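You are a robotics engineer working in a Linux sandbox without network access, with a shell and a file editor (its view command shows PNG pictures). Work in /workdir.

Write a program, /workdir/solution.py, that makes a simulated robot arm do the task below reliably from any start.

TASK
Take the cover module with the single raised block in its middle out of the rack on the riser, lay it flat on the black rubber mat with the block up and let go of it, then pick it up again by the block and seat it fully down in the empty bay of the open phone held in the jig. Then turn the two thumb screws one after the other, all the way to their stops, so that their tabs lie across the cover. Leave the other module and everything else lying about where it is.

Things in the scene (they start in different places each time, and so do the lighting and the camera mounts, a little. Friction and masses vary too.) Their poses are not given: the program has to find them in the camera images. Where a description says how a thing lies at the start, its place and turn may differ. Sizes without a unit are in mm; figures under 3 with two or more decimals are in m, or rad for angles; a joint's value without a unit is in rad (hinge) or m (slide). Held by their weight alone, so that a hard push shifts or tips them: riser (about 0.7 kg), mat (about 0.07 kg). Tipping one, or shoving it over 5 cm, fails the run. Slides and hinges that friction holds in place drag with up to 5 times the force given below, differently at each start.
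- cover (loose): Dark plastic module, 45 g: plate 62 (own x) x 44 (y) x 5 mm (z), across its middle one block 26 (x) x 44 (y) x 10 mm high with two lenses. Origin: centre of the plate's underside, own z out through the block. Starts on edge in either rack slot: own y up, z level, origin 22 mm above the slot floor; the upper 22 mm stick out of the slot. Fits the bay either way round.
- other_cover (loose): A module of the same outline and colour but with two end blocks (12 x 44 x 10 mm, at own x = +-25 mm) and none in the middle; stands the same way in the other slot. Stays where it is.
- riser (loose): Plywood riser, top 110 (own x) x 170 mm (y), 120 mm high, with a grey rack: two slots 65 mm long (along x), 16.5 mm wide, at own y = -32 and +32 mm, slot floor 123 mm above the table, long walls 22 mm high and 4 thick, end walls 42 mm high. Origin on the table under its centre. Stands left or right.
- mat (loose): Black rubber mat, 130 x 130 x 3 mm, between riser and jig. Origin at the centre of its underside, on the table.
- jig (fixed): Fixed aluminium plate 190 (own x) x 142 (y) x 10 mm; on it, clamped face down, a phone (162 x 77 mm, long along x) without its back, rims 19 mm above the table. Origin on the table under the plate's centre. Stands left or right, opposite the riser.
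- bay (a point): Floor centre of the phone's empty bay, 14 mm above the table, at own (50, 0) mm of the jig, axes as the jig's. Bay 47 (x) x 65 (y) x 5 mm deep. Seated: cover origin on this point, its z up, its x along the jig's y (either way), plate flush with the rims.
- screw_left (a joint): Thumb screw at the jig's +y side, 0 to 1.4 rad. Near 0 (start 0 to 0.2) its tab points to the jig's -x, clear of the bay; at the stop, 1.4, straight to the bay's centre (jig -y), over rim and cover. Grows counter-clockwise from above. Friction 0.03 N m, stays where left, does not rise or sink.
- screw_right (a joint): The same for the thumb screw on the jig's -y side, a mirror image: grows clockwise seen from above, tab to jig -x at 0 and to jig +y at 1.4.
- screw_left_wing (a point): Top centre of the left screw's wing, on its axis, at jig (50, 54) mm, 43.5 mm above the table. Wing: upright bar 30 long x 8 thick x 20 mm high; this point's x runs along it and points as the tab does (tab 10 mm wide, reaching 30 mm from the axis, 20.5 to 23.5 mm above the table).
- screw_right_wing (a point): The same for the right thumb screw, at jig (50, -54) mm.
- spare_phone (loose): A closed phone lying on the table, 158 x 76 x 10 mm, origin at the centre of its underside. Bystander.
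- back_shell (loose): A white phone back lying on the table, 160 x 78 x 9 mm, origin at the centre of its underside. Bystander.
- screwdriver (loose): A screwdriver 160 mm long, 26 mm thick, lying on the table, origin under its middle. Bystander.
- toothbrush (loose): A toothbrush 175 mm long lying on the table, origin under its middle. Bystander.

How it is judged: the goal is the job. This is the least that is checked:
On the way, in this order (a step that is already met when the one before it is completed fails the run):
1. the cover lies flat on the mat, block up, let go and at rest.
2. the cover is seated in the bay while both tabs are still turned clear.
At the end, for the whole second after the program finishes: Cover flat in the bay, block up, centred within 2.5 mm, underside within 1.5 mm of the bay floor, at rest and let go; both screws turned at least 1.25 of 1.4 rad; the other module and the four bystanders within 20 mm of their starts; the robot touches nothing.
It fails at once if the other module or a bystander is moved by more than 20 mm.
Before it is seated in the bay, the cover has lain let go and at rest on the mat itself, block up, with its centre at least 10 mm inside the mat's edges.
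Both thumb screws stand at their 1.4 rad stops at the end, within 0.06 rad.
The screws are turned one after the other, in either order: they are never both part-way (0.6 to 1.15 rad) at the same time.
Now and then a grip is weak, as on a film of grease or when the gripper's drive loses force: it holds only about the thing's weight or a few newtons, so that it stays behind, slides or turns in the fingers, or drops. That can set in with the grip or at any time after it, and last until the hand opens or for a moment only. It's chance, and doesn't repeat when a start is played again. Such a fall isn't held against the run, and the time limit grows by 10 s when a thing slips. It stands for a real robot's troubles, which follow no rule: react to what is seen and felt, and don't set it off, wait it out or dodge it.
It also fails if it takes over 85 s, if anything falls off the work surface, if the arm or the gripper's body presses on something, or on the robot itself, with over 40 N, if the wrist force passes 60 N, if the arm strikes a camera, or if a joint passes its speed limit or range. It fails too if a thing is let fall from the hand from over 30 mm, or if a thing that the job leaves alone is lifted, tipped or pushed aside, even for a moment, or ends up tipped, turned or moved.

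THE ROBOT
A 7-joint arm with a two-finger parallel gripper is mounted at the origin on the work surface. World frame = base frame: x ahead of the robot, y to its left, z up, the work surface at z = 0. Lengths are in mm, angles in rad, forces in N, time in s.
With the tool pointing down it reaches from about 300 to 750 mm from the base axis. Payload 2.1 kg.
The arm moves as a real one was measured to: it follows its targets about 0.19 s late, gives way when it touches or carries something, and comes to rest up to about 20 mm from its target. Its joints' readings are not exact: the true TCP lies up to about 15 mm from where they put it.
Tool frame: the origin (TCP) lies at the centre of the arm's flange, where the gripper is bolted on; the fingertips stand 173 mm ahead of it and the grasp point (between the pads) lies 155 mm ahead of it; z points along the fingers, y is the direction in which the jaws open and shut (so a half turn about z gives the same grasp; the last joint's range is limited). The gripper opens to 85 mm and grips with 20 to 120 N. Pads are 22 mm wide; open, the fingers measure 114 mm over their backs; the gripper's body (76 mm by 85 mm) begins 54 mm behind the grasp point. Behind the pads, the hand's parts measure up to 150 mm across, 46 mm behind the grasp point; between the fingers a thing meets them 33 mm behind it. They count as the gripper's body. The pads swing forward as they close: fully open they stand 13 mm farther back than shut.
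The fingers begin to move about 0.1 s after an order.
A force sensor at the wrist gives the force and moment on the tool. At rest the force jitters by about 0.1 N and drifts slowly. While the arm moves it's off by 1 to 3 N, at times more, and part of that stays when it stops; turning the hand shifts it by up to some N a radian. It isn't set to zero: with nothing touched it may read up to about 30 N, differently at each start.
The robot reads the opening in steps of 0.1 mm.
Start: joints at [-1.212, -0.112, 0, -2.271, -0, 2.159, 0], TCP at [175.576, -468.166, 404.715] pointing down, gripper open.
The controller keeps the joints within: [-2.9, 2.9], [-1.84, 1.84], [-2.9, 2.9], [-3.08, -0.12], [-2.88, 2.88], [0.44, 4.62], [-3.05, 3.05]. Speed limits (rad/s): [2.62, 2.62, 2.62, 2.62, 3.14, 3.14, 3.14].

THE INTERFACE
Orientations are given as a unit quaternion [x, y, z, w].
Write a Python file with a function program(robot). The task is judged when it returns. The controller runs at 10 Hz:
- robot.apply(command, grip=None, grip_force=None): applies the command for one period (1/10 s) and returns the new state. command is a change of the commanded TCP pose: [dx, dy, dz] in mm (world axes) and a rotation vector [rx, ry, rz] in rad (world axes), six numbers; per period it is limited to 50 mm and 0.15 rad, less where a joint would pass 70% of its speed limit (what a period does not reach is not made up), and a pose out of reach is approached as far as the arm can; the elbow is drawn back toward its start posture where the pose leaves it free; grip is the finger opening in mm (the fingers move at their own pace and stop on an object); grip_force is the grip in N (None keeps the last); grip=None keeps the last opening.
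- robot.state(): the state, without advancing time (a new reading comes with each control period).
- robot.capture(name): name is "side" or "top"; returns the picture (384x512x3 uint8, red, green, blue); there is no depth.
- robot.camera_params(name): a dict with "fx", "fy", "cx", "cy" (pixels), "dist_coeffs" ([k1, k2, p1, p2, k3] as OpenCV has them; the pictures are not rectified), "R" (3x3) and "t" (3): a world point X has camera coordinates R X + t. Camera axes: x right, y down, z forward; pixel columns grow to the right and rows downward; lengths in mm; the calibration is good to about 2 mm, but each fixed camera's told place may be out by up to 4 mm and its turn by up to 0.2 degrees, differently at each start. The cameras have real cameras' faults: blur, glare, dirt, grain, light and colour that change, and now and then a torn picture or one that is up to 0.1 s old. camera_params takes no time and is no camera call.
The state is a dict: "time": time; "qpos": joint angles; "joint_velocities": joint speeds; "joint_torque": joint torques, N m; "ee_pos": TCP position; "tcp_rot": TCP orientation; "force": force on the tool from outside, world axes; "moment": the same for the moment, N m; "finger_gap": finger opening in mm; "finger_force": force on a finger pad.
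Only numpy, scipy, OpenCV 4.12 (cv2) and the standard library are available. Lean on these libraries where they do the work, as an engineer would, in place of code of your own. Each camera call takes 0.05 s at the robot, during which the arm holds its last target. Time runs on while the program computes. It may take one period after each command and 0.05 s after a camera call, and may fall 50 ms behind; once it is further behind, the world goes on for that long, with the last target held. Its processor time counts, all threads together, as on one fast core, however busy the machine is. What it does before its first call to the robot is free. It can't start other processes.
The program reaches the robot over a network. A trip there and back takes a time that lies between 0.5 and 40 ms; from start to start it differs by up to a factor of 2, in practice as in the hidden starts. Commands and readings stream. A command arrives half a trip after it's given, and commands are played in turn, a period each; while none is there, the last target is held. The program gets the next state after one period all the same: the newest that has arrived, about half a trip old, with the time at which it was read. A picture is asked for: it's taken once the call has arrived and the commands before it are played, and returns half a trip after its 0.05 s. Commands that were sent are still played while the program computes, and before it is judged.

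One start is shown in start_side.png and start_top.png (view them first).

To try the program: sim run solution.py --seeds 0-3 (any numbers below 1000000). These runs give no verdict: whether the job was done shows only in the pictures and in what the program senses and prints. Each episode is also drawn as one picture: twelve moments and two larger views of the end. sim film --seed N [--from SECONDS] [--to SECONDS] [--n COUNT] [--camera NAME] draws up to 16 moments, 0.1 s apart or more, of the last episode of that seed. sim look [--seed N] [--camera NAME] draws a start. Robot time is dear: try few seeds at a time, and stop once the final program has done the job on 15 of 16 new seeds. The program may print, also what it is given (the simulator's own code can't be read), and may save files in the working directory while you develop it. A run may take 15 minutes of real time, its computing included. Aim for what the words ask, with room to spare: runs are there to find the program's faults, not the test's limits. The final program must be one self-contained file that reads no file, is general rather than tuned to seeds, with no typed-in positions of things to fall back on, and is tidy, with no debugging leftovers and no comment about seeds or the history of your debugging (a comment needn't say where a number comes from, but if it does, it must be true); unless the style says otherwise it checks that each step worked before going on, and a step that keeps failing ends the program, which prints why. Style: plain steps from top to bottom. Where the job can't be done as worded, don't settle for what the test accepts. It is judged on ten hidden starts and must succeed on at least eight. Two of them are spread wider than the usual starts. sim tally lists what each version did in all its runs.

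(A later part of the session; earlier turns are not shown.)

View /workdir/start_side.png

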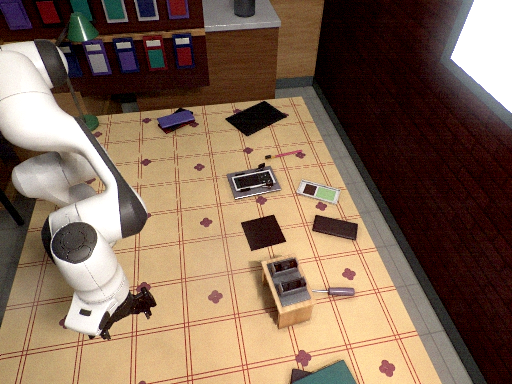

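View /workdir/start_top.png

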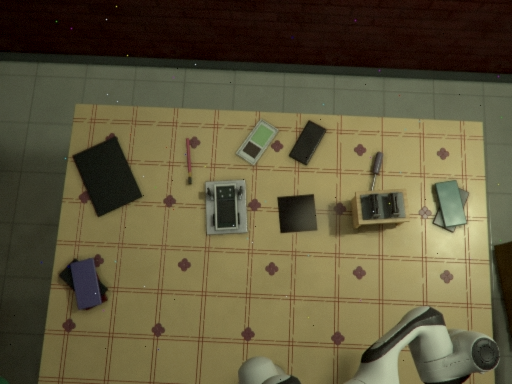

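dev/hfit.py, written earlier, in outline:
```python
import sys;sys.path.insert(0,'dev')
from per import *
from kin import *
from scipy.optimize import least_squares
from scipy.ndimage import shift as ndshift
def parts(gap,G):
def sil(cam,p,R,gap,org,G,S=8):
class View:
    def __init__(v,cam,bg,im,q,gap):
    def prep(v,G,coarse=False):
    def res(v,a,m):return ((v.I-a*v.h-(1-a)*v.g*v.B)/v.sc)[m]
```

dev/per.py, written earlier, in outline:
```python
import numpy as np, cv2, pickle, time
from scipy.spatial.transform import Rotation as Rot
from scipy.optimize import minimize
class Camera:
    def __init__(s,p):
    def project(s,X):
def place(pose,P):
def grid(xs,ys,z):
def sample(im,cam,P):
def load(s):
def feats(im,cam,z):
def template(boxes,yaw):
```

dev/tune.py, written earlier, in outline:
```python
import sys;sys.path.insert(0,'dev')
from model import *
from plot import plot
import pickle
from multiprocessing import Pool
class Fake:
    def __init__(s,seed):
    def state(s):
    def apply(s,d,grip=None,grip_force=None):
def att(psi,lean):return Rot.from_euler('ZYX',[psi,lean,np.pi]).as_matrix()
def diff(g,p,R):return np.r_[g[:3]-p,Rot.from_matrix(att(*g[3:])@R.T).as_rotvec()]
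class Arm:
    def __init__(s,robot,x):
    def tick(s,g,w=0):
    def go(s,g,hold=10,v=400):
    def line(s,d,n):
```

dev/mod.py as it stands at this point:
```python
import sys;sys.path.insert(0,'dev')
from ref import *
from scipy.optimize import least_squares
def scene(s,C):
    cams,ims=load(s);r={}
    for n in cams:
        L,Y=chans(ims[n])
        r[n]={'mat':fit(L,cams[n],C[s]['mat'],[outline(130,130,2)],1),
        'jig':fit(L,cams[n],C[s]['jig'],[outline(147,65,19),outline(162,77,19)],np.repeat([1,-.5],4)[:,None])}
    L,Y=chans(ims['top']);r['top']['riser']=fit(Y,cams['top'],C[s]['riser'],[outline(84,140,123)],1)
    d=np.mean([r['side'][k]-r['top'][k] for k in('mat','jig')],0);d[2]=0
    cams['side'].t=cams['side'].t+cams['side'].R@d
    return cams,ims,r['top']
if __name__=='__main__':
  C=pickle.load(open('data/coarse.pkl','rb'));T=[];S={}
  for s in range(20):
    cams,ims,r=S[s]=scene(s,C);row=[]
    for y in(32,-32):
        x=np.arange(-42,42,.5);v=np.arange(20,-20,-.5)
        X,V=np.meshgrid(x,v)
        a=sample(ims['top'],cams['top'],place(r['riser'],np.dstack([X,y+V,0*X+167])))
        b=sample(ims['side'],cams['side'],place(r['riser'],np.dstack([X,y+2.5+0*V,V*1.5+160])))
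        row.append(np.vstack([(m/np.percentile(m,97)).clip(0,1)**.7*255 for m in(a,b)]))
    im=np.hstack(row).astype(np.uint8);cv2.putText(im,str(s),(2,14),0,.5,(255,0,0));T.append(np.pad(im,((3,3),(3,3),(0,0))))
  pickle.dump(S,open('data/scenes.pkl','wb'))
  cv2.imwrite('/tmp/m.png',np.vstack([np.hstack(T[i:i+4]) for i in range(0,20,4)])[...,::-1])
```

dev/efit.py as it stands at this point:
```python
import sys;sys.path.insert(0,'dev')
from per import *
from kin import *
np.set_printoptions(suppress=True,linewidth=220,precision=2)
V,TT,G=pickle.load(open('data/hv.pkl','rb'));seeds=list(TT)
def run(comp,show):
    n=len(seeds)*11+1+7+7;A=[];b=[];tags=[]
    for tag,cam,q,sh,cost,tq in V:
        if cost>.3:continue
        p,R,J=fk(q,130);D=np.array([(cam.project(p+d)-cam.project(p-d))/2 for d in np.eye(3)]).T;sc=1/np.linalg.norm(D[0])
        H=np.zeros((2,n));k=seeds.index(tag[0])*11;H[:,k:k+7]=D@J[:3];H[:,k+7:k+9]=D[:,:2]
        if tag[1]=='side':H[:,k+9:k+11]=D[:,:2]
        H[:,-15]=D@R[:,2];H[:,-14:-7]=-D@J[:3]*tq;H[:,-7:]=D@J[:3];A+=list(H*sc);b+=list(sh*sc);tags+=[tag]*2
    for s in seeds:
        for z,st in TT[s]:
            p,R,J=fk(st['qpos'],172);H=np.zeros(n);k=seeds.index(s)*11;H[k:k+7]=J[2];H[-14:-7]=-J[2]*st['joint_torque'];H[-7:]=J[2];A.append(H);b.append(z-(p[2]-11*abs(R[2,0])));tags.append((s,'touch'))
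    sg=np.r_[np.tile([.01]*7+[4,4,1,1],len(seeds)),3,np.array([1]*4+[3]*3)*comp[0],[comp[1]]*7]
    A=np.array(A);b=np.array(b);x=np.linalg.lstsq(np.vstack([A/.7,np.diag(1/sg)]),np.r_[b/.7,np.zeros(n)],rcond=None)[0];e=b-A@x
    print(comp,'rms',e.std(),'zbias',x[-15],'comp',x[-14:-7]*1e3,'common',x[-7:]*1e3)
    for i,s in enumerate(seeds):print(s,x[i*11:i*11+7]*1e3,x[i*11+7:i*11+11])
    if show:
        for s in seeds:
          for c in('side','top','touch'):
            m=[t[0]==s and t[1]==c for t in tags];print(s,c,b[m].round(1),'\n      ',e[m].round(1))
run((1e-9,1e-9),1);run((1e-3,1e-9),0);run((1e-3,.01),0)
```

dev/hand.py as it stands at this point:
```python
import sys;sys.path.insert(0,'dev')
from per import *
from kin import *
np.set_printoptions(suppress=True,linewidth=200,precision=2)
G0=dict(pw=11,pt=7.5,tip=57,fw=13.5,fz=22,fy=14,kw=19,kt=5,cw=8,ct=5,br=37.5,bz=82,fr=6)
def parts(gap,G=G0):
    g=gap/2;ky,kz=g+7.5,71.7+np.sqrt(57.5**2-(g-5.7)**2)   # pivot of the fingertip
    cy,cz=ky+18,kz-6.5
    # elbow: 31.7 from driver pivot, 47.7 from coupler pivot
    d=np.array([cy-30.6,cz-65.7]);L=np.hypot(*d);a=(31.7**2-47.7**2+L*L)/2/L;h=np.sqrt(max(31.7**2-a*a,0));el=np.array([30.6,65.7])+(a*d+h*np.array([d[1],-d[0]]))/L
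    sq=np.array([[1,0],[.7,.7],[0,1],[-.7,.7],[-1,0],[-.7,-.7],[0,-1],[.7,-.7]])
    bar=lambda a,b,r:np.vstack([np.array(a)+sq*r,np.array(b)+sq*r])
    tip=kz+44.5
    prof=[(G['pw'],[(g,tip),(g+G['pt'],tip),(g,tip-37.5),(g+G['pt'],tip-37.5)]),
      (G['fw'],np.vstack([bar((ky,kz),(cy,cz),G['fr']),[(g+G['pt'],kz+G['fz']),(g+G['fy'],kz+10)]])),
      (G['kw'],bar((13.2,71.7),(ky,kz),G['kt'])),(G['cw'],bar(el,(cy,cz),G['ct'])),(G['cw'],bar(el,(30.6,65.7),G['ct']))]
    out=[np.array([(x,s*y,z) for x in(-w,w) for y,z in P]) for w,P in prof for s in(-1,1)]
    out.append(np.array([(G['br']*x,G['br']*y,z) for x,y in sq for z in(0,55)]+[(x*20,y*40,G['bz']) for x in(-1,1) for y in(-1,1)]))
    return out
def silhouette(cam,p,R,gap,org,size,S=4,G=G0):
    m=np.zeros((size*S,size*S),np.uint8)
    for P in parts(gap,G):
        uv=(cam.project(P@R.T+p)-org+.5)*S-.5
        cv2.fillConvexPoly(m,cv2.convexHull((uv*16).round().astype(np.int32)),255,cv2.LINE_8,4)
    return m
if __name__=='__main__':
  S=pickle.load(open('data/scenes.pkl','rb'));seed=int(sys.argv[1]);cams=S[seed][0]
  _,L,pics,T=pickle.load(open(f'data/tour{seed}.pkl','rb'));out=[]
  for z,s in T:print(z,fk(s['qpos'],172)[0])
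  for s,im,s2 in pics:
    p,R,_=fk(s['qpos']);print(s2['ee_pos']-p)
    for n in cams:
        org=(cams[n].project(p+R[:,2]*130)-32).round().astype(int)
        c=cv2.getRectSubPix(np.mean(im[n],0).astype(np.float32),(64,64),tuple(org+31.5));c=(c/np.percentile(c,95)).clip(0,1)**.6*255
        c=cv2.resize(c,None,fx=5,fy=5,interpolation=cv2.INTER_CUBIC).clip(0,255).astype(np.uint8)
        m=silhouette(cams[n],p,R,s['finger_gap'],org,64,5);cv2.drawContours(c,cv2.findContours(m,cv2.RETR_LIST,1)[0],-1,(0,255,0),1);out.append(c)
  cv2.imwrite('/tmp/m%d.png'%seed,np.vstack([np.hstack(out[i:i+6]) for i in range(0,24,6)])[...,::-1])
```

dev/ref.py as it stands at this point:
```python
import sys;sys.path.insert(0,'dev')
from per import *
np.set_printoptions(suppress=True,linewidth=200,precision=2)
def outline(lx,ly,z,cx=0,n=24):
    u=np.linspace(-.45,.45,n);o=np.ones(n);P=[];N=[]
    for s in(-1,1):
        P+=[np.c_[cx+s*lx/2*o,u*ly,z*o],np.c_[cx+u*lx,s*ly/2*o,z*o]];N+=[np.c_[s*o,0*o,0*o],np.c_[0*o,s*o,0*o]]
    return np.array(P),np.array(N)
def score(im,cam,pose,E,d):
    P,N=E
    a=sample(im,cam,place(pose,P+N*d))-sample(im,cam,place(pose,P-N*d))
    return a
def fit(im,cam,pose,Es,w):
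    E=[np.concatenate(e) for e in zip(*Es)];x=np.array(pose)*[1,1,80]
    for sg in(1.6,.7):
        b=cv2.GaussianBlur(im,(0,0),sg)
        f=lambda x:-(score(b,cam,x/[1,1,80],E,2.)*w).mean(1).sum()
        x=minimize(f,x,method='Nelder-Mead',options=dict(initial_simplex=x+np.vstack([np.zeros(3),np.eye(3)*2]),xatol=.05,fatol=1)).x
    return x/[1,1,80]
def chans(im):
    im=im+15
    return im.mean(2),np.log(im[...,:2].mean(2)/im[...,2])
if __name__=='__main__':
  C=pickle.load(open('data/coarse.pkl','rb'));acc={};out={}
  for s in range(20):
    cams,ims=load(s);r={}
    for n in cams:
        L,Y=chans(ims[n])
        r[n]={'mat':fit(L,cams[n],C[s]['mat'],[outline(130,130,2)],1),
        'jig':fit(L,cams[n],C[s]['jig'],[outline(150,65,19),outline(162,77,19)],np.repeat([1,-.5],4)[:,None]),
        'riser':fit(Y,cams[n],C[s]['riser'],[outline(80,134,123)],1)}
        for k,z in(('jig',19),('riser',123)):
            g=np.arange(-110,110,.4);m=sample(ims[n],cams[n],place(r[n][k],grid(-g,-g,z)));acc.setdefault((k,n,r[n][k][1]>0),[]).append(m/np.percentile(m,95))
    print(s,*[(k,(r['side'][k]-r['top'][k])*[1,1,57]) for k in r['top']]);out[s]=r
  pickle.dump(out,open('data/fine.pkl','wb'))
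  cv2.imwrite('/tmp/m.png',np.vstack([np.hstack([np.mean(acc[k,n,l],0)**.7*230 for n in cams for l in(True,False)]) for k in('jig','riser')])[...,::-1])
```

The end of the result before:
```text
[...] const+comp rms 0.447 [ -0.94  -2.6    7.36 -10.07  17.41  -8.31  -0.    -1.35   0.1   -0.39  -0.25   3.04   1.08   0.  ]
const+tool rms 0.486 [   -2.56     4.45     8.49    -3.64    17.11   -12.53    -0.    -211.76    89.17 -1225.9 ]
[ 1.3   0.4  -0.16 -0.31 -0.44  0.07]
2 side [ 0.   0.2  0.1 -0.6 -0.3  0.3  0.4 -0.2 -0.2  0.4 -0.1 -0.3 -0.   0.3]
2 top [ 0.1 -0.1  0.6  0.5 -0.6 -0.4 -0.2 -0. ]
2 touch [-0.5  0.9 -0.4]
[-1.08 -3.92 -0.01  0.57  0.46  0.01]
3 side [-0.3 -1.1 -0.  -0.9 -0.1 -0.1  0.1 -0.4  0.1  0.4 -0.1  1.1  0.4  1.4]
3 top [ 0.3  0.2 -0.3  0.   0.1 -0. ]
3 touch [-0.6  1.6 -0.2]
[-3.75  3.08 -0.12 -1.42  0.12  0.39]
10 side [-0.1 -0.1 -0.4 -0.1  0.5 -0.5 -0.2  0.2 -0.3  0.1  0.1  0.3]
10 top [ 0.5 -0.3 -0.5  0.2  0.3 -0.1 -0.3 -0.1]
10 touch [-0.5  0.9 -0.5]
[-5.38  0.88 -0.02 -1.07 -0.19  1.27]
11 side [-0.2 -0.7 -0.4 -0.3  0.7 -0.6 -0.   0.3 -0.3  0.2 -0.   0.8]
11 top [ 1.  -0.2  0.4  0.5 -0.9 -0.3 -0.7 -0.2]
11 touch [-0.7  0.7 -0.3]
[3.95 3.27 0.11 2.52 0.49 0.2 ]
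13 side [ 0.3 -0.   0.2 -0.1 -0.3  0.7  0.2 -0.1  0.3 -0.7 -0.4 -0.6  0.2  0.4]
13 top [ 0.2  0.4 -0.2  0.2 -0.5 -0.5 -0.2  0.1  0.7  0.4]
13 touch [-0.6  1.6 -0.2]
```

```bash
cd /workdir; cat > dev/h7.py <<'E'
import sys;sys.path.insert(0,'dev')
from hfit import *
DQ=np.array([-2,2,7.5,-4.7,17,-8.2,0])/1e3
S=pickle.load(open('data/scenes.pkl','rb'));G=pickle.load(open('data/hv.pkl','rb'))[2];G['dt']=2;out=[]
for seed in(2,3,10,11,13):
    cams,bg,r=S[seed];_,L,pics,T=pickle.load(open(f'data/tour{seed}.pkl','rb'));left=r['riser'][1]>0
    use={'top':[5,6,10,11] if left else [6,10,11],'side':[1,5,7,8,10,11] if left else [5,6,7,8,10,11]}
    for k,n in enumerate(('side','top')):
        for i in use[n]:
            s,im,s2=pics[i];w=.3+.5*k;q=s['qpos']*(1-w)+w*s2['qpos']+DQ;v=View(cams[n],bg[n],np.mean(im[n],0),q,s['finger_gap']);v.fit(G);v.fit(G)
            f=lambda x:v.res(sil(v.cam,v.p,fk(q+np.eye(7)[6]*x[2]/40)[1],v.gap,v.org-v.sh-x[:2]/2,G),v.m)
            r_=least_squares(f,np.zeros(3),lambda x:np.array([f(x+d)-f(x-d) for d in np.eye(3)*.5]).T,loss='soft_l1',f_scale=.2,max_nfev=6)
            sd=np.sqrt(np.linalg.inv(r_.jac.T@r_.jac)[2,2])*r_.fun.std()/40;out.append((r_.x[2]/40,sd,n=='top',i))
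o=np.array(out)
for m,nm in((o[:,2]==0,'side'),(o[:,2]==1,'top')):
  for i in np.unique(o[m,3]):print(nm,i,(o[m&(o[:,3]==i),0]*1e3).round(),(o[m&(o[:,3]==i),1].mean()*1e3).round())
print(np.average(o[:,0],weights=o[:,1]**-2)*1e3)
E
python3 dev/h7.py; cat > dev/cls.py <<'E'
import sys;sys.path.insert(0,'dev')
from per import *
np.set_printoptions(suppress=True,linewidth=220,precision=2)
S=pickle.load(open('data/scenes.pkl','rb'));lab='-++-+-+--+++-+-+--++'
for s in S:
    cams,ims,r=S[s];F=[]
    for y in(32,-32):
        def patch(n,xs,y,zs):
            P=np.array([[(k*x,y_,z) for x in xs for k in(-1,1) for y_ in y for z in zs]],float)
            return np.log(sample(ims[n],cams[n],place(r['riser'],P))[0].mean(0)+10)
        a=(patch('top',[0,4,8],[y-1,y-3,y-5],[163])-patch('top',[20,23,26],[y-1,y-3,y-5],[163])).mean()
        g=patch('side',[19,22,25],[y+2.5],[152,155,158])-patch('side',[0,4,8],[y+2.5],[152,155,158])
        b=(patch('side',[0,4,8],[y-2,y-5],[167])-patch('side',[21,24,27],[y-2,y-5],[167])).mean()
        F.append([a,g[0]-g[2],b])
    F=np.array(F)[::1 if lab[s]=='+' else -1];print(s,F[0],F[1],F[0]-F[1])
E
python3 dev/cls.py
```

```text
side 1.0 [ 6. -2. -6.] 6.0
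side 5.0 [  0.   0.  15. -20.  24.] 8.0
side 6.0 [-13. -76.] 14.0
side 7.0 [-6.  4.  1. 19.  6.] 7.0
side 8.0 [ -4. -16. -10. -13.   0.] 6.0
side 10.0 [  0.   9. -16. -16.   5.] 11.0
side 11.0 [15.  2.  0.  5. -0.] 13.0
top 5.0 [ 7. 20.  1.] 5.0
top 6.0 [  0.   0. -21.  -4. -11.] 8.0
top 10.0 [  -2.    3.   17.    4. -123.] 5.0
top 11.0 [  0.   3.   0.  12. -39.] 8.0
0.7398288519276052
0 [0.17 0.27 1.44] [-0.51 -0.13 -1.31] [0.68 0.4  2.75]
1 [0.69 0.49 1.67] [-0.59  0.04 -1.67] [1.28 0.45 3.34]
2 [0.77 0.76 1.72] [-0.64  0.08 -1.28] [1.41 0.68 3.  ]
3 [ 0.49 -0.11  1.08] [-0.26  0.38 -1.37] [ 0.75 -0.49  2.45]
4 [0.44 0.25 0.72] [-0.56  0.3  -0.23] [ 1.   -0.05  0.95]
5 [0.45 0.81 1.52] [-0.29  0.21 -1.57] [0.74 0.61 3.09]
6 [0.38 0.97 1.12] [-0.25 -0.23 -0.57] [0.63 1.2  1.69]
7 [0.78 1.   1.03] [-0.82 -0.75 -1.36] [1.6  1.75 2.4 ]
8 [0.3  0.5  0.63] [-0.18  0.11 -0.49] [0.47 0.38 1.12]
9 [0.34 0.06 0.94] [-0.38  0.02 -0.91] [0.72 0.04 1.84]
10 [0.62 0.18 0.24] [-0.5   0.03 -0.16] [1.12 0.15 0.4 ]
11 [0.12 0.66 1.03] [-0.12  0.2  -0.46] [0.24 0.46 1.49]
12 [0.3  0.7  0.64] [-0.43  0.29 -0.57] [0.73 0.4  1.22]
13 [0.57 1.2  1.66] [-0.5  -0.53 -1.66] [1.07 1.73 3.32]
14 [0.22 0.52 1.11] [-0.3   0.12 -0.71] [0.51 0.4  1.81]
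15 [0.71 0.53 0.34] [-0.27  0.27 -0.55] [0.98 0.26 0.89]
16 [0.18 0.77 0.3 ] [-0.37  0.12 -0.46] [0.55 0.64 0.76]
17 [0.67 0.48 1.1 ] [-0.62 -0.32 -0.78] [1.29 0.8  1.88]
18 [0.3  0.21 0.84] [-0.12  0.04 -0.55] [0.42 0.17 1.39]
19 [0.32 0.81 0.55] [-0.28 -0.26 -0.78] [0.6  1.06 1.33]
```

```bash
cd /workdir; cat > solution.py <<'E'
"""Take the cover out of the rack, lay it on the mat, seat it in the phone, turn both screws.

Lengths are in mm and angles in rad. A thing's pose is (x, y, yaw). The hand's pose is
(x, y, z, yaw, lean, roll) of the point between the fingertips: the jaws shut across the yaw
direction, and a positive lean tilts the hand's body toward that direction.
"""
import cv2
import numpy as np
from scipy.ndimage import shift as shift_image, uniform_filter1d
from scipy.optimize import least_squares, minimize
from scipy.spatial.transform import Rotation

cv2.setNumThreads(1)
QUARTER = np.pi / 2

# The things
MAT_TOP = 3.0
PLATE = 5.0
BLOCK_WIDTH = 26.0
SLOT_FLOOR = 123.0
SLOTS = (32.0, -32.0)
BAY_X, BAY_FLOOR = 50.0, 14.0
SCREW_Y, SCREW_TRAVEL = 54.0, 1.4
WING_WIDTH = 8.0

# The arm
LINKS = ((0, 333, 0), (0, 0, -1), (0, 316, 1), (82.5, 0, 1), (-82.5, 384, -1), (0, 0, 1), (88, 107, 1))
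FINGERTIP = 173.0
JOINT_ZERO = np.array([-2.0, 2.0, 7.5, -4.7, 17.0, -8.2, 0.0]) / 1000   # true minus read angle
JOINT_FRICTION = np.array([0.78, 0.80, 0.54, 0.76, 0.55, 0.54, 0.44])   # N m
JOINT_STIFFNESS = np.diag([28.0, 21.0, 36.0, 18.0, 25.0, 18.0, 7.0])    # N m / rad
TOOL_STIFFNESS = np.diag([375.0] * 3 + [14.5] * 3)                      # N / m, N m / rad
SAG = 2.5                                                               # N of weight left uncompensated
TO_SI = np.array([1e-3] * 3 + [1.0] * 3)

# The grips
EDGE_LEAN = 0.7      # of the hand on a cover that stands on edge
BLOCK_OPENING = 38.0


class Failure(Exception):
    """A step that cannot be done."""


class Slipped(Exception):
    """The cover is no longer held as it was gripped."""


# ---------------------------------------------------------------- geometry

def place(pose, points):
    """World coordinates of points given in the frame of a thing."""
    c, s = np.cos(pose[2]), np.sin(pose[2])
    return np.asarray(points, float) @ [[c, s, 0], [-s, c, 0], [0, 0, 1]] + [pose[0], pose[1], 0]


def grid(xs, ys, zs):
    return np.stack(np.meshgrid(xs, ys, zs, indexing="ij"), -1).reshape(len(xs), -1, 3)


def hand_pose(point, yaw, lean=0.0, roll=0.0):
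    return np.array([*point, yaw, lean, roll])


def raised(pose, height):
    return pose + [0, 0, height, 0, 0, 0]


def attitude(pose):
    return Rotation.from_euler("ZYX", [pose[3], pose[4], np.pi + pose[5]])


def kinematics(joints, reach):
    """Position, attitude and Jacobian of the point `reach` ahead of the flange."""
    frame, axes, origins = np.eye(4), [], []
    for (a, d, twist), angle in zip(LINKS, joints):
        c, s, flat = np.cos(angle), np.sin(angle), 1 - abs(twist)
        frame = frame @ [[c, -s, 0, a], [s * flat, c * flat, -twist, -twist * d],
                         [s * twist, c * twist, flat, flat * d], [0, 0, 0, 1]]
        axes.append(frame[:3, 2])
        origins.append(frame[:3, 3])
    point = frame[:3, 3] + reach * frame[:3, 2]
    jacobian = np.hstack([np.cross(axes, point - np.array(origins)), axes]).T
    return point, Rotation.from_matrix(frame[:3, :3]), jacobian


def twist_to(pose, point, turn):
    return np.r_[pose[:3] - point, (attitude(pose) * turn.inv()).as_rotvec()]


# ---------------------------------------------------------------- the arm

class Arm:
    """Steers the fingertips to about 1 mm by offsetting the commands for friction and sag."""

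    def __init__(self, robot):
        self.robot = robot
        self.state = robot.state()
        self.command = self.state["ee_pos"], Rotation.from_quat(self.state["tcp_rot"])
        self.goals = [self.pose] * 4
        self.forces = [self.state["force"]] * 3
        self.trim = np.zeros(6)
        self.opening, self.grip_force = None, None
        self.holding = False

    @property
    def pose(self):
        point, turn, _ = kinematics(self.state["qpos"] + JOINT_ZERO, FINGERTIP)
        yaw, lean, roll = (turn * Rotation.from_euler("X", np.pi)).as_euler("ZYX")
        return hand_pose(point, yaw, lean, roll)

    @property
    def goal(self):
        return self.goals[-1]

    @property
    def gap(self):
        return self.state["finger_gap"]

    def step(self, goal):
        """One control period toward the goal."""
        joints, speeds = self.state["qpos"] + JOINT_ZERO, self.state["joint_velocities"]
        point, turn, jacobian = kinematics(joints, FINGERTIP)
        flange = kinematics(joints, 0)[2] * TO_SI[:, None]
        inverse = np.linalg.pinv(jacobian * TO_SI[:, None]) * TO_SI
        velocity = 10 * twist_to(goal, self.goal[:3], attitude(self.goal))
        error = twist_to(self.goals[-3], point, turn)      # the arm runs late, so against an older goal
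        self.goals = self.goals[1:] + [goal]

        # Push each joint through its friction in the direction in which it should move.
        wanted = inverse @ (velocity + error / 0.35) + speeds - inverse @ jacobian @ speeds
        torque = JOINT_FRICTION * np.tanh(wanted / 0.005) + SAG * flange[2]
        stiffness = JOINT_STIFFNESS + flange.T @ TOOL_STIFFNESS @ flange
        offset = jacobian @ (np.linalg.solve(stiffness, torque) - JOINT_ZERO)

        # Bounded feedback on what remains, so that the arm stays soft in contact.
        unit = np.repeat([1.0, 0.004], 3)
        slow = 1 / (1 + np.sum((velocity / unit / 75) ** 2))
        error = np.clip(error, -1.3 * unit, 1.3 * unit)
        self.trim = np.clip(self.trim + 0.08 * slow * error, -4 * unit, 4 * unit)
        offset += self.trim + 0.45 * error + 0.04 * slow * (velocity - jacobian @ speeds)

        # Keep within the controller's limits, so that the commanded pose stays known.
        turn = Rotation.from_rotvec(offset[3:]) * attitude(goal)
        point = goal[:3] + offset[:3] - turn.apply([0, 0, FINGERTIP])
        change = np.r_[point - self.command[0], (turn * self.command[1].inv()).as_rotvec()]
        joint_change = np.linalg.pinv(flange) @ (change * TO_SI)
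        change /= max(1, np.linalg.norm(change[:3]) / 49, np.linalg.norm(change[3:]) / 0.148,
                      np.abs(joint_change).max() / 0.16)
        self.command = self.command[0] + change[:3], Rotation.from_rotvec(change[3:]) * self.command[1]
        self.state = self.robot.apply(change, grip=self.opening, grip_force=self.grip_force)
        self.forces = self.forces[1:] + [self.state["force"]]
        if self.holding and abs(self.gap - BLOCK_WIDTH) > 4:
            self.holding = False
            raise Slipped(f"the fingers' gap went to {self.gap:.1f} mm")

    def wait(self, periods):
        for _ in range(periods):
            self.step(self.goal)

    def move(self, *stops, speed=300.0, turn_speed=1.2):
        """Pass through the stops with rounded corners and a soft start and end."""
        path = [self.goal] * 3
        for stop in stops:
            way = stop - path[-1]
            seconds = max(np.linalg.norm(way[:3]) / speed, np.linalg.norm(way[3:]) / turn_speed)
            path += list(np.linspace(path[-1], stop, int(10 * seconds) + 2)[1:])
        for goal in uniform_filter1d(np.array(path + [path[-1]] * 2), 5, axis=0, mode="nearest")[1:]:
            self.step(goal)

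    def settle(self, within=1.0):
        for _ in range(12):
            self.wait(1)
            if np.linalg.norm(self.goal[:3] - self.pose[:3]) < within:
                break

    def feel(self, stop, speed, limit):
        """Move in a straight line; stop early and return True if the force changes by `limit`."""
        rest = np.mean(self.forces, axis=0)
        periods = int(10 * np.linalg.norm(stop[:3] - self.goal[:3]) / speed) + 2
        for goal in [*np.linspace(self.goal, stop, periods)[1:], stop, stop, stop]:
            self.step(goal)
            if np.linalg.norm(self.state["force"] - rest) > limit:
                return True
        return False

    def fingers(self, opening, force=None):
        """Open or shut the fingers and wait until they have stopped."""
        self.holding = False
        self.opening, self.grip_force = opening, force
        self.wait(2)
        for _ in range(12):
            before = self.gap
            self.wait(1)
            if abs(self.gap - before) < 0.3:
                break


# ---------------------------------------------------------------- the cameras

class Camera:
    def __init__(self, robot, name):
        self.robot, self.name = robot, name
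        told = robot.camera_params(name)
        self.turn, self.shift = np.array(told["R"]), np.array(told["t"], float)
        self.focal, self.centre = np.array([told["fx"], told["fy"]]), np.array([told["cx"], told["cy"]])
        self.radial = np.array(told["dist_coeffs"])[[4, 1, 0]]
        self.first = self.picture(5)

    def picture(self, frames=3):
        """The median of some frames, which drops torn ones and grain."""
        return np.median([self.robot.capture(self.name) for _ in range(frames)], axis=0).astype(np.float32)

    def project(self, points):
        seen = np.asarray(points) @ self.turn.T + self.shift
        flat = seen[..., :2] / seen[..., 2:]
        scale = np.polyval([*self.radial, 1], (flat ** 2).sum(-1, keepdims=True))
        return flat * scale * self.focal + self.centre

    def sample(self, picture, points):
        pixels = self.project(points).astype(np.float32)
        return cv2.remap(picture, pixels, None, cv2.INTER_LINEAR, borderMode=cv2.BORDER_REPLICATE)

    def correct(self, offset):
        """Take into account that things appear shifted by the level offset (x, y)."""
        self.shift = self.shift + self.turn[:, :2] @ offset


# Height of each thing's look, and the look as rectangles (x, y, length, width, light, grey).
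LOOKS = {
    "mat": (MAT_TOP, [(0, 0, 160, 160, 0, 0), (0, 0, 130, 130, -1, 0.3)]),
    "jig": (15, [(0, 0, 216, 168, 0, 0), (0, 0, 190, 142, -0.2, 1), (0, 0, 162, 77, 0.1, 1),
                 (0, 0, 147, 65, -1, 0.7)]),
    "riser": (SLOT_FLOOR, [(0, 0, 110, 170, 0, 0), (0, 0, 84, 140, -0.6, 1), (0, 32, 65, 18, -1, 0.7),
                           (0, -32, 65, 18, -1, 0.7)]),
}
# Each thing's outlines (length, width, height, weight); a positive weight is darker or greyer inside.
OUTLINES = {
    "mat": [(130, 130, MAT_TOP - 1, 1)],
    "jig": [(147, 65, 19, 1), (162, 77, 19, -0.5)],
    "riser": [(84, 140, SLOT_FLOOR, 1)],
}


def search(cameras, name):
    """Rough pose of a thing: correlate its look with both views, mapped onto its plane."""
    height, rectangles = LOOKS[name]
    cell = 7.0
    xs, ys = np.arange(230, 830, cell), np.arange(-560, 560, cell)
    maps = []
    for camera in cameras:
        colour = camera.sample(cv2.GaussianBlur(camera.first, (0, 0), 0.7), grid(xs, ys, [height]))
        colour /= np.median(colour, axis=(0, 1))
        grey = np.log((colour[..., 2] + 0.15) / (colour[..., :2].mean(2) + 0.15))
        maps.append(np.dstack([colour.mean(2).clip(0, 1.3), 2 * grey.clip(-0.1, 0.5)]))
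    span = np.arange(-19, 20) * cell
    best, pose = 0, None
    for yaw in np.linspace(-0.75, 0.75, 11):
        points = place((0, 0, -yaw), grid(span, span, [0]))
        shares = [np.clip(np.minimum(length / 2 - abs(points[..., :1] - x),
                                     width / 2 - abs(points[..., 1:2] - y)) / cell + 0.5, 0, 1)
                  for x, y, length, width, _, _ in rectangles]
        look = 0
        for share, rectangle in zip(shares, rectangles):
            look = look * (1 - share) + share * rectangle[4:]
        window = shares[0] / shares[0].sum()
        look = (look - (look * window).sum((0, 1))) * shares[0]
        look *= np.sqrt(window.max()) / np.linalg.norm(look)
        score = 0
        for seen in maps:
            match = sum(cv2.filter2D(seen[..., k], -1, look[..., k]) for k in (0, 1))
            spread = cv2.filter2D((seen ** 2).sum(2), -1, window) - (cv2.filter2D(seen, -1, window) ** 2).sum(2)
            score = score + match / np.sqrt(spread + 0.01) / len(maps)
        if score.max() > best:
            i, j = np.unravel_index(score.argmax(), score.shape)
            best, pose = score.max(), np.array([xs[i], ys[j], yaw])
    if best < 0.35:
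        raise Failure(f"the {name} is not in the pictures")
    return pose


def fit_outline(camera, name, pose):
    """Refine a thing's pose by the contrast across its outlines."""
    colour = camera.first + 15
    picture = np.log(colour[..., :2].mean(2) / colour[..., 2]) if name == "riser" else colour.mean(2)
    along = np.linspace(-0.45, 0.45, 24)
    points, weights = [], []
    for length, width, height, weight in OUTLINES[name]:
        for side in (-1, 1):
            for across in (-2, 2):
                points += [grid([side * (length / 2 + across)], along * width, [height])[0],
                           grid(along * length, [side * (width / 2 + across)], [height])[:, 0]]
                weights += [weight * across] * 2
    points, weights, scale = np.array(points), np.array(weights), np.array([1, 1, 80])
    for blur in (1.6, 0.7):
        soft = cv2.GaussianBlur(picture, (0, 0), blur)
        simplex = pose * scale + np.vstack([np.zeros(3), 2 * np.eye(3)])
        pose = minimize(lambda p: -camera.sample(soft, place(p / scale, points)).mean(1) @ weights,
                        simplex[0], method="Nelder-Mead",
                        options={"initial_simplex": simplex, "xatol": 0.05, "fatol": np.inf}).x / scale
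    return pose


def finger_parts(gap):
    """The corners of the convex parts that make up the hand's silhouette, in the tool frame."""
    pad = gap / 2
    pivot = np.array([pad + 7.5, 71.7 + np.sqrt(57.5 ** 2 - (pad - 5.7) ** 2)])
    heel = pivot + [18, -6.5]
    knuckle = pivot + [11.9, -53.8]
    ring = np.array([(np.cos(a), np.sin(a)) for a in np.arange(8) * np.pi / 4])

    def bar(one, other, radius):
        return np.vstack([one + radius * ring, other + radius * ring])

    tip, root = pivot[1] + 40.7, pivot[1] + 5
    profiles = [(6.6, [(pad + 0.5, tip), (pad + 11, tip), (pad + 0.5, root), (pad + 14, root)]),
                (6.7, bar(pivot, heel, 5.6)), (13.6, bar((13.2, 71.7), pivot, 5.4)),
                (12.0, bar(knuckle, heel, 5.3)),
                (9.8, [(0, 30), (37, 30), (39.2, 70), (18.4, 99.4), (0, 99.4)])]
    return [np.array([(x, side * y, z) for x in (-half, half) for y, z in profile])
            for half, profile in profiles for side in (-1, 1)]


def draw(polygons, size, fine=8):
    """The share of each pixel of a square patch that the convex hulls of the polygons cover."""
    canvas = np.zeros((size * fine, size * fine), np.uint8)
    for corners in polygons:
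        hull = cv2.convexHull(np.rint(((corners + 0.5) * fine - 0.5) * 16).astype(np.int32))
        cv2.fillConvexPoly(canvas, hull, 255, cv2.LINE_8, 4)
    return cv2.resize(canvas, (size, size), interpolation=cv2.INTER_AREA).astype(np.float32) / 255


def hand_offset(camera, picture, joints, gap):
    """The level offset at which a picture shows the fingers, and the misfit of their silhouette."""
    size = 64
    flange, turn, _ = kinematics(joints + JOINT_ZERO, 0)
    middle = flange + turn.apply([0, 0, 130])
    corner = np.rint(camera.project(middle) - size / 2)

    def silhouette(parts):
        return draw([camera.project(turn.apply(part) + flange) - corner for part in parts], size)

    seen, behind = (cv2.getRectSubPix(p.mean(2), (size, size), tuple(corner + (size - 1) / 2))
                    for p in (picture, camera.first))
    hand = cv2.GaussianBlur(silhouette(finger_parts(gap)), (0, 0), 0.6)
    front = silhouette([np.array([(x, side * y, z) for x in (-20, 20) for side in (-1, 1)
                                  for y, z in ((80, 85), (55, 182))])])
    near = (front > 0.5) & (cv2.dilate(hand, np.ones((7, 7))) > 0.3)
    pixels = np.zeros(2)
    for reach in (6, 1):
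        whole = np.rint(pixels[::-1]).astype(int)
        window, share = np.roll(near, whole, (0, 1)), np.roll(hand, whole, (0, 1))
        light = np.percentile((seen / (behind + 1))[window & (share < 0.05)], 60)
        black = np.percentile(seen[window & (share > 0.7)], 25)
        contrast = light * behind - black
        darkening = (light * behind - seen) / np.median(contrast[window])
        contrast /= np.median(contrast[window])
        tries = whole + np.mgrid[-reach:reach + 1, -reach:reach + 1].reshape(2, -1).T
        whole = min(tries, key=lambda t: np.abs(np.roll(darkening, -t, (0, 1))
                                                - hand * np.roll(contrast, -t, (0, 1)))[near].mean())
        window = np.roll(near, whole, (0, 1))
        fit = least_squares(lambda t: (darkening - shift_image(hand, t, order=2) * contrast)[window],
                            whole + 0.01, loss="soft_l1", f_scale=0.2, xtol=1e-3)
        pixels = fit.x[::-1]
    per_mm = (camera.project(middle + np.eye(3)[:2]) - camera.project(middle)).T
    return np.linalg.solve(per_mm, pixels), np.abs(fit.fun).mean()


def middle_block_score(top, side, riser, slot):
    """Positive for a module with its block in the middle: recesses look darker than block tops."""
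    score = 0
    for camera, height, weight in ((top, 163, 1.0), (side, 167, 0.5)):
        for xs, sign in (([-8, -4, 0, 4, 8], 1), ([-26, -23, -20, 20, 23, 26], -1)):
            points = place(riser, grid(xs, slot - np.array([1.5, 3, 5]), [height]))
            score += sign * weight * np.log(camera.sample(camera.first, points).mean() + 10)
    return score


# ---------------------------------------------------------------- the steps

def survey(arm, top, side):
    """Poses of the mat, the jig and the riser, with both cameras lined up with the arm."""
    rough = {name: search((top, side), name) for name in LOOKS}
    poses = {name: fit_outline(top, name, rough[name]) for name in rough}
    between = [fit_outline(side, name, rough[name]) - poses[name] for name in ("mat", "jig")]
    side.correct(np.mean(between, axis=0)[:2])
    print("between", np.round(between, 2).tolist())

    arm.opening = BLOCK_OPENING
    for distance in (150, 190, 120):
        spot = [max(poses["riser"][0] - distance, 320), np.clip(poses["riser"][1], -60, 120), 220]
        arm.move(hand_pose(spot, -QUARTER, -0.8))
        arm.settle()
        arm.wait(2)
        sights = []
        for camera in (side, top):
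            before = arm.robot.state()["qpos"]
            picture = camera.picture()
            arm.state = arm.robot.state()
            sights.append((camera, picture, (before + arm.state["qpos"]) / 2, arm.gap))
        (by_side, side_misfit), (by_top, top_misfit) = (hand_offset(*sight) for sight in sights)
        print("hand", by_side, side_misfit, by_top, top_misfit)
        if np.linalg.norm(by_side - by_top) < 4 and max(side_misfit, top_misfit) < 0.35:
            break
    else:
        raise Failure("the two cameras disagree about where the hand is")
    offset = (2 * by_top + by_side) / 3
    for camera in (top, side):
        camera.correct(offset)
    return [poses[name] - [*offset, 0] for name in ("mat", "jig", "riser")]


def grip_block(arm):
    arm.fingers(0.0, 60.0)
    print("gap", arm.gap)
    if abs(arm.gap - BLOCK_WIDTH) > 2:
        raise Slipped(f"the fingers shut to {arm.gap:.1f} mm, not on the block")
    arm.holding = True


def take_from_rack(arm, riser, slot):
    """Grip the block's sides with the hand leaning, and draw the cover straight up."""
    grip = hand_pose(place(riser, [0, slot - 7.4, SLOT_FLOOR + 28]), riser[2] - QUARTER, EDGE_LEAN)
    above = grip + np.r_[place((0, 0, riser[2]), [0, -6, 28]), 0, 0, 0]
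    arm.opening = BLOCK_OPENING
    arm.move(raised(above, 40), above)
    arm.settle()
    if arm.feel(grip, 30, 3.0):
        print("touch at rack", arm.pose - grip)
    arm.settle(0.7)
    grip_block(arm)
    arm.move(raised(grip, 50), speed=60)


def lay_on_mat(arm, mat, riser):
    """Turn the cover block up, lower it until it rests on the mat, and let go."""
    yaw = np.arctan2(mat[1], mat[0]) + np.sign(riser[1] - mat[1]) * 1.3
    cover = np.array([mat[0], mat[1], yaw])
    down = hand_pose(place(cover, [-6, 0, MAT_TOP + 14.9]), yaw, EDGE_LEAN - QUARTER)
    clear = raised(arm.goal, 20)
    upright = hand_pose([mat[0], mat[1], clear[2] - 30], yaw - np.sign(yaw) * 0.4)
    arm.move(clear, upright, raised(down, 50), raised(down, 14))
    arm.settle()
    touched = arm.feel(raised(down, -8), 15, 3.0)
    print("lay", touched, arm.pose - down)
    arm.move(raised(arm.goal, 2))
    arm.fingers(BLOCK_OPENING + 10)
    arm.move(raised(down, 30), hand_pose(place(cover, [-70, 0, 70]), yaw, down[4]))
    return cover


def pick_by_block(arm, cover, floor):
    grip = hand_pose([cover[0], cover[1], floor + PLATE + 0.5], cover[2])
    arm.opening = BLOCK_OPENING + 4
    arm.move(raised(grip, 50), raised(grip, 20))
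    arm.settle()
    touched = arm.feel(grip, 30, 3.5)
    print("pick", touched, arm.pose - grip)
    grip_block(arm)


def seat(arm, jig):
    """Dip one corner of the cover into the bay, slide it into the bay's corner, level and press."""
    seated = hand_pose(place(jig, [BAY_X, 0, BAY_FLOOR + PLATE + 0.5]), jig[2])

    def at(x, y, z, tilt):
        return seated + np.r_[place((0, 0, jig[2]), [x, y, z]), 0, 0.09 * tilt, 0.07 * tilt]

    arm.move(raised(arm.goal, 70), at(-3, 3, 60, 1), at(-3, 3, 18, 1))
    arm.settle()
    touched = arm.feel(at(-3, 3, -2, 1), 15, 2.5)
    here = lambda: np.round(np.r_[place((0, 0, -jig[2]), (arm.pose - seated)[:3]), (arm.pose - seated)[3:] * 100], 1)
    print("dip", touched, here())
    arm.move(at(9, -9, 0, 1), speed=15)
    arm.wait(2)
    print("corner", here(), arm.state["force"])
    arm.move(at(7, -7, -4, 0), turn_speed=0.15)
    arm.wait(2)
    print("level", here(), arm.state["force"])
    centre = raised(seated, -8)
    centre[:2] = arm.pose[:2] + place((0, 0, jig[2]), [-1.2, 1.2, 0])[:2]
    arm.move(centre)
    arm.wait(4)
    print("press", here(), arm.state["force"])
    centre[:3] = arm.pose[:3]
    arm.move(centre)
    arm.fingers(BLOCK_OPENING)
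    arm.move(raised(arm.goal, 45))


def turn_screw(arm, jig, side):
    """Grip a wing and turn it until the wrist feels the stop. side is +1 for left, -1 for right."""
    stop = hand_pose(place(jig, [BAY_X, side * SCREW_Y, 28]), jig[2] + side * QUARTER)

    def short_of_stop(angle):
        return stop - [0, 0, 0, side * angle, 0, 0]

    start = short_of_stop(SCREW_TRAVEL - 0.1)
    arm.opening = 28.0
    arm.move(raised(start, 38), raised(start, 24))
    arm.settle()
    touched = arm.feel(start, 40, 4.0)
    arm.fingers(0.0, 60.0)
    print("wing", touched, arm.gap, arm.pose - start)
    rest = arm.state["moment"][2]
    arm.move(short_of_stop(0.12), turn_speed=1.0)
    for angle in np.arange(0.1, -0.16, -0.02):
        arm.step(short_of_stop(angle))
        print(round(side * (stop[3] - arm.pose[3]), 3), round(side * (rest - arm.state["moment"][2]), 2), arm.gap)
        if side * (rest - arm.state["moment"][2]) > 0.5:
            break
    arm.move(short_of_stop(side * (stop[3] - arm.pose[3])))
    arm.fingers(28.0)
    arm.move(raised(arm.goal, 38))


def do_job(robot):
    top, side = Camera(robot, "top"), Camera(robot, "side")
    arm = Arm(robot)
    mat, jig, riser = survey(arm, top, side)
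    scores = [middle_block_score(top, side, riser, slot) for slot in SLOTS]
    print(mat, jig, riser, scores)
    take_from_rack(arm, riser, SLOTS[np.argmax(scores)])
    cover = lay_on_mat(arm, mat, riser)
    arm.settle(); top.picture(); side.picture()
    arm.move(hand_pose([cover[0], cover[1], 90], cover[2]))
    arm.settle(); top.picture(); side.picture()
    pick_by_block(arm, cover, MAT_TOP)
    seat(arm, jig)
    for screw in (1, -1):
        turn_screw(arm, jig, screw)
    arm.move(hand_pose(place(jig, [-150, 0, 120]), arm.goal[3]))
    arm.settle(); top.picture(); side.picture()


def program(robot):
    try:
        do_job(robot)
    except (Failure, Slipped) as reason:
        print(f"Stopped: {reason}.")
E
cat > dev/run.py <<'E'
import numpy as np, pickle, builtins, time, traceback
np.set_printoptions(suppress=True,precision=2,linewidth=200)
class Proxy:
    def __init__(s,r):s.r=r;s.log=[];s.pics=[];s.msgs=[];s.arm=None
    def state(s):return s.r.state()
    def camera_params(s,n):return s.r.camera_params(n)
    def capture(s,n):
        im=s.r.capture(n);s.pics.append((n,s.r.state(),im));return im
    def apply(s,c,grip=None,grip_force=None):
        st=s.r.apply(c,grip=grip,grip_force=grip_force);s.log.append((st,s.arm.goal.copy(),grip));return st
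ns={'__name__':'sol'};exec(compile(open('/workdir/solution.py').read(),'solution.py','exec'),ns)
def program(robot):
    P=Proxy(robot);cams=[]
    def pr(*a):builtins.print('%.1f'%robot.state()['time'],*a)
    ns['print']=pr
    i0=ns['Arm'].__init__
    def init(s,r):i0(s,r);P.arm=s
    ns['Arm'].__init__=init
    c0=ns['Camera'].__init__
    def cinit(s,*a):c0(s,*a);cams.append(s)
    ns['Camera'].__init__=cinit
    calls=[]
    def wrap(name):
        f=ns[name]
        def g(*a,**k):
            t=robot.state()['time']
            try:r=f(*a,**k)
            except Exception as e:calls.append((t,name,None,None));builtins.print('%.1f'%robot.state()['time'],name,'raised',repr(e));raise
            calls.append((t,name,[x for x in a if isinstance(x,(np.ndarray,float,int,str))],r if not hasattr(r,'_fields') else tuple(r)));return r
        ns[name]=g
    for n in('survey','take_from_rack','lay_on_mat','pick_by_block','seat','turn_screw','find_cover'):
        if n in ns:wrap(n)
    try:ns['program'](P)
    except Exception:builtins.print(traceback.format_exc())
    name='data/run_%d.pkl'%(time.time()*1000%1e9)
    pickle.dump(dict(log=P.log,pics=P.pics,calls=calls,cam={n:robot.camera_params(n) for n in('top','side')},shift={c.name:c.shift for c in cams}),open(name,'wb'));builtins.print(name)
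E
cat > dev/go.sh <<'E'
#!/bin/bash
cd /workdir; sim run ${2:-dev/run.py} --seeds $1 > /tmp/o.txt 2>&1; grep -v 'data/run_' /tmp/o.txt | cut -c1-260; cat /tmp/o.txt >> data/all.txt
python3 - <<'F'
import re,os
for s,f in re.findall(r'seed (\d+):(?:(?!seed \d+:).)*?(data/run_\d+.pkl)',open('/tmp/o.txt').read(),re.S): os.rename(f,f'data/r{s}.pkl')
F
E
chmod +x dev/go.sh
cat > dev/kchk.py <<'E'
import sys;sys.path[:0]=['dev','.']
from tune import Fake,np,Pool
import solution as S
S.print=lambda *a:0
def one(seed):
    r=np.random.default_rng(seed);F=Fake(seed);Q=[];ap=F.apply;st=F.state
    def apply(*a,**k):s=ap(*a,**k);Q.append(s['qpos']);return s
    F.apply=apply;arm=S.Arm(F);sg=(-1)**seed;my=r.uniform(-100,100);X=lambda:r.choice([390,500,650])
    mat=np.array([X(),my,0]);riser=np.array([X(),np.clip(my+sg*r.uniform(210,300),-390,390),r.choice([-.45,.45])]);jig=np.array([X(),np.clip(my-sg*r.uniform(220,320),-390,390),r.choice([-.4,.4])])
    T=[]
    arm.move(S.hand_pose([max(riser[0]-150,320),np.clip(riser[1],-60,120),220],-S.QUARTER,-.8));T.append(len(Q))
    S.take_from_rack(arm,riser,r.choice(S.SLOTS));T.append(len(Q));c=S.lay_on_mat(arm,mat,riser);T.append(len(Q));S.pick_by_block(arm,c,3);S.seat(arm,jig);T.append(len(Q));S.turn_screw(arm,jig,1);S.turn_screw(arm,jig,-1)
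    Q=np.array(Q);lo=np.array([-2.9,-1.84,-2.9,-3.08,-2.88,.44,-3.05]);hi=np.array([2.9,1.84,2.9,-.12,2.88,4.62,3.05]);m=np.minimum(Q-lo,hi-Q);i,j=np.unravel_index(m.argmin(),m.shape)
    return f'{m.min():.2f} j{j+1} phase {np.searchsorted(T,i)} maxq6 {Q[:,5].max():.2f} q5 {abs(Q[:,4]).max():.2f} q4 {Q[:,3].max():.2f} v {abs(np.diff(Q,axis=0)).max():.2f} T {len(Q)/10} {mat} {riser} {jig}'
with Pool(4) as p:print('\n'.join(sorted(p.map(one,range(48)))[:30]))
E
OMP_NUM_THREADS=1 python3 dev/kchk.py
```

```text
-0.01 j1 phase 1 maxq6 2.54 q5 1.43 q4 -1.47 v 0.13 T 42.3 [650.     38.549   0.   ] [ 650.    -202.448   -0.45 ] [390.    315.708   0.4  ]
-0.01 j1 phase 1 maxq6 2.63 q5 1.44 q4 -1.57 v 0.14 T 43.9 [500.    48.36   0.  ] [ 650.    -203.506   -0.45 ] [390.    365.046  -0.4  ]
-178.48 j1 phase 2 maxq6 17.20 q5 35.73 q4 0.97 v 34.70 T 45.5 [390.     61.001   0.   ] [ 650.    -195.379    0.45 ] [390.    286.394  -0.4  ]
-228.75 j4 phase 1 maxq6 28.24 q5 52.01 q4 228.63 v 36.15 T 44.5 [650.      2.364   0.   ] [ 650.   -220.61    0.45] [650.    253.547   0.4  ]
-280.11 j4 phase 3 maxq6 12.29 q5 191.71 q4 279.99 v 69.20 T 46.3 [650.    -74.286   0.   ] [ 500.    -338.421    0.45 ] [390.    160.507  -0.4  ]
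-283.71 j1 phase 1 maxq6 60.82 q5 212.45 q4 250.25 v 105.89 T 52.8 [650.     25.019   0.   ] [ 650.    -254.793    0.45 ] [390.    275.036  -0.4  ]
-377.70 j4 phase 2 maxq6 15.84 q5 68.61 q4 8.65 v 75.15 T 45.4 [500.    -15.924   0.   ] [ 650.    -250.573    0.45 ] [390.   235.13  -0.4 ]
-617.03 j5 phase 2 maxq6 6.24 q5 619.91 q4 540.40 v 180.48 T 47.3 [650.    72.96   0.  ] [ 650.    -210.033    0.45 ] [390.    300.679   0.4  ]
-618.99 j5 phase 4 maxq6 196.40 q5 621.87 q4 140.62 v 349.08 T 45.9 [650.    90.83   0.  ] [ 650.    -130.507   -0.45 ] [650.  390.   -0.4]
-62.45 j7 phase 3 maxq6 2.88 q5 43.32 q4 3.33 v 27.08 T 48.2 [390.    -34.606   0.   ] [650.    204.078   0.45 ] [ 650.    -341.595   -0.4  ]
-978.43 j1 phase 4 maxq6 261.98 q5 144.76 q4 192.58 v 167.44 T 57.7 [650.    74.05   0.  ] [ 390.    -190.233    0.45 ] [650.    365.657   0.4  ]
0.03 j4 phase 0 maxq6 2.62 q5 1.24 q4 -0.75 v 0.20 T 43.4 [650.    -75.487   0.   ] [390.    171.032  -0.45 ] [ 650.    -311.719    0.4  ]
0.03 j4 phase 0 maxq6 2.73 q5 1.30 q4 -1.74 v 0.22 T 44.5 [500.    -26.731   0.   ] [390.   191.24  -0.45] [ 500.    -292.664   -0.4  ]
0.04 j4 phase 0 maxq6 2.73 q5 1.38 q4 -0.67 v 0.22 T 45.0 [500.    -1.68   0.  ] [390.    214.404  -0.45 ] [ 650.    -302.992   -0.4  ]
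0.04 j4 phase 0 maxq6 2.74 q5 1.46 q4 -2.18 v 0.22 T 45.4 [500.     27.392   0.   ] [390.   241.08  -0.45] [ 390.    -273.935    0.4  ]
0.04 j4 phase 0 maxq6 2.87 q5 1.29 q4 -2.08 v 0.23 T 45.0 [390.   91.2   0. ] [390.   375.76   0.45] [ 390.   -180.08   -0.4 ]
0.04 j4 phase 0 maxq6 2.87 q5 1.45 q4 -2.10 v 0.21 T 43.8 [390.    -47.678   0.   ] [390.    235.603  -0.45 ] [ 390.    -327.688    0.4  ]
0.04 j4 phase 0 maxq6 2.87 q5 1.65 q4 -1.68 v 0.22 T 45.2 [390.     -2.848   0.   ] [390.    271.987  -0.45 ] [ 500.    -316.105   -0.4  ]
0.04 j4 phase 0 maxq6 2.89 q5 1.71 q4 -1.90 v 0.22 T 45.2 [390.     81.121   0.   ] [390.    315.652  -0.45 ] [ 500.    -232.282    0.4  ]
0.05 j4 phase 0 maxq6 2.60 q5 0.99 q4 -1.72 v 0.18 T 42.8 [650.    -67.856   0.   ] [ 390.   -297.35    0.45] [500.    152.347   0.4  ]
0.05 j4 phase 0 maxq6 2.86 q5 0.74 q4 -1.46 v 0.22 T 41.9 [390.   -82.87   0.  ] [ 390.    -364.985    0.45 ] [500.    146.543  -0.4  ]
0.06 j4 phase 0 maxq6 2.72 q5 1.25 q4 -1.58 v 0.22 T 43.9 [500.     80.634   0.   ] [ 390.    -189.911   -0.45 ] [500.    368.377   0.4  ]
0.06 j4 phase 0 maxq6 2.73 q5 1.25 q4 -0.66 v 0.21 T 43.6 [500.    30.46   0.  ] [ 390.    -181.343   -0.45 ] [650.    309.174   0.4  ]
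0.06 j4 phase 0 maxq6 2.87 q5 0.50 q4 -1.81 v 0.21 T 43.1 [390.     39.547   0.   ] [ 390.   -181.36    0.45] [390.    352.668  -0.4  ]
0.06 j4 phase 0 maxq6 2.87 q5 0.53 q4 -1.76 v 0.22 T 43.1 [390.     69.015   0.   ] [ 390.    -191.182    0.45 ] [500.    310.509  -0.4  ]
0.07 j4 phase 0 maxq6 2.47 q5 0.78 q4 -1.54 v 0.20 T 43.7 [650.   -52.84   0.  ] [500.    165.464   0.45 ] [ 500.   -351.11   -0.4 ]
0.07 j4 phase 0 maxq6 2.51 q5 0.79 q4 -1.56 v 0.20 T 43.6 [650.     13.383   0.   ] [500.   231.85   0.45] [ 500.    -268.768   -0.4  ]
0.07 j4 phase 0 maxq6 2.59 q5 1.26 q4 -1.66 v 0.20 T 43.8 [650.    -67.951   0.   ] [500.    175.991  -0.45 ] [ 390.    -356.613   -0.4  ]
0.07 j4 phase 0 maxq6 2.62 q5 1.34 q4 -1.66 v 0.20 T 43.9 [650.    -33.946   0.   ] [500.   227.78  -0.45] [ 500.    -310.367    0.4  ]
0.07 j4 phase 0 maxq6 2.73 q5 0.76 q4 -1.38 v 0.20 T 46.9 [650.     88.611   0.   ] [500.    386.473   0.45 ] [ 390.    -192.124   -0.4  ]
```

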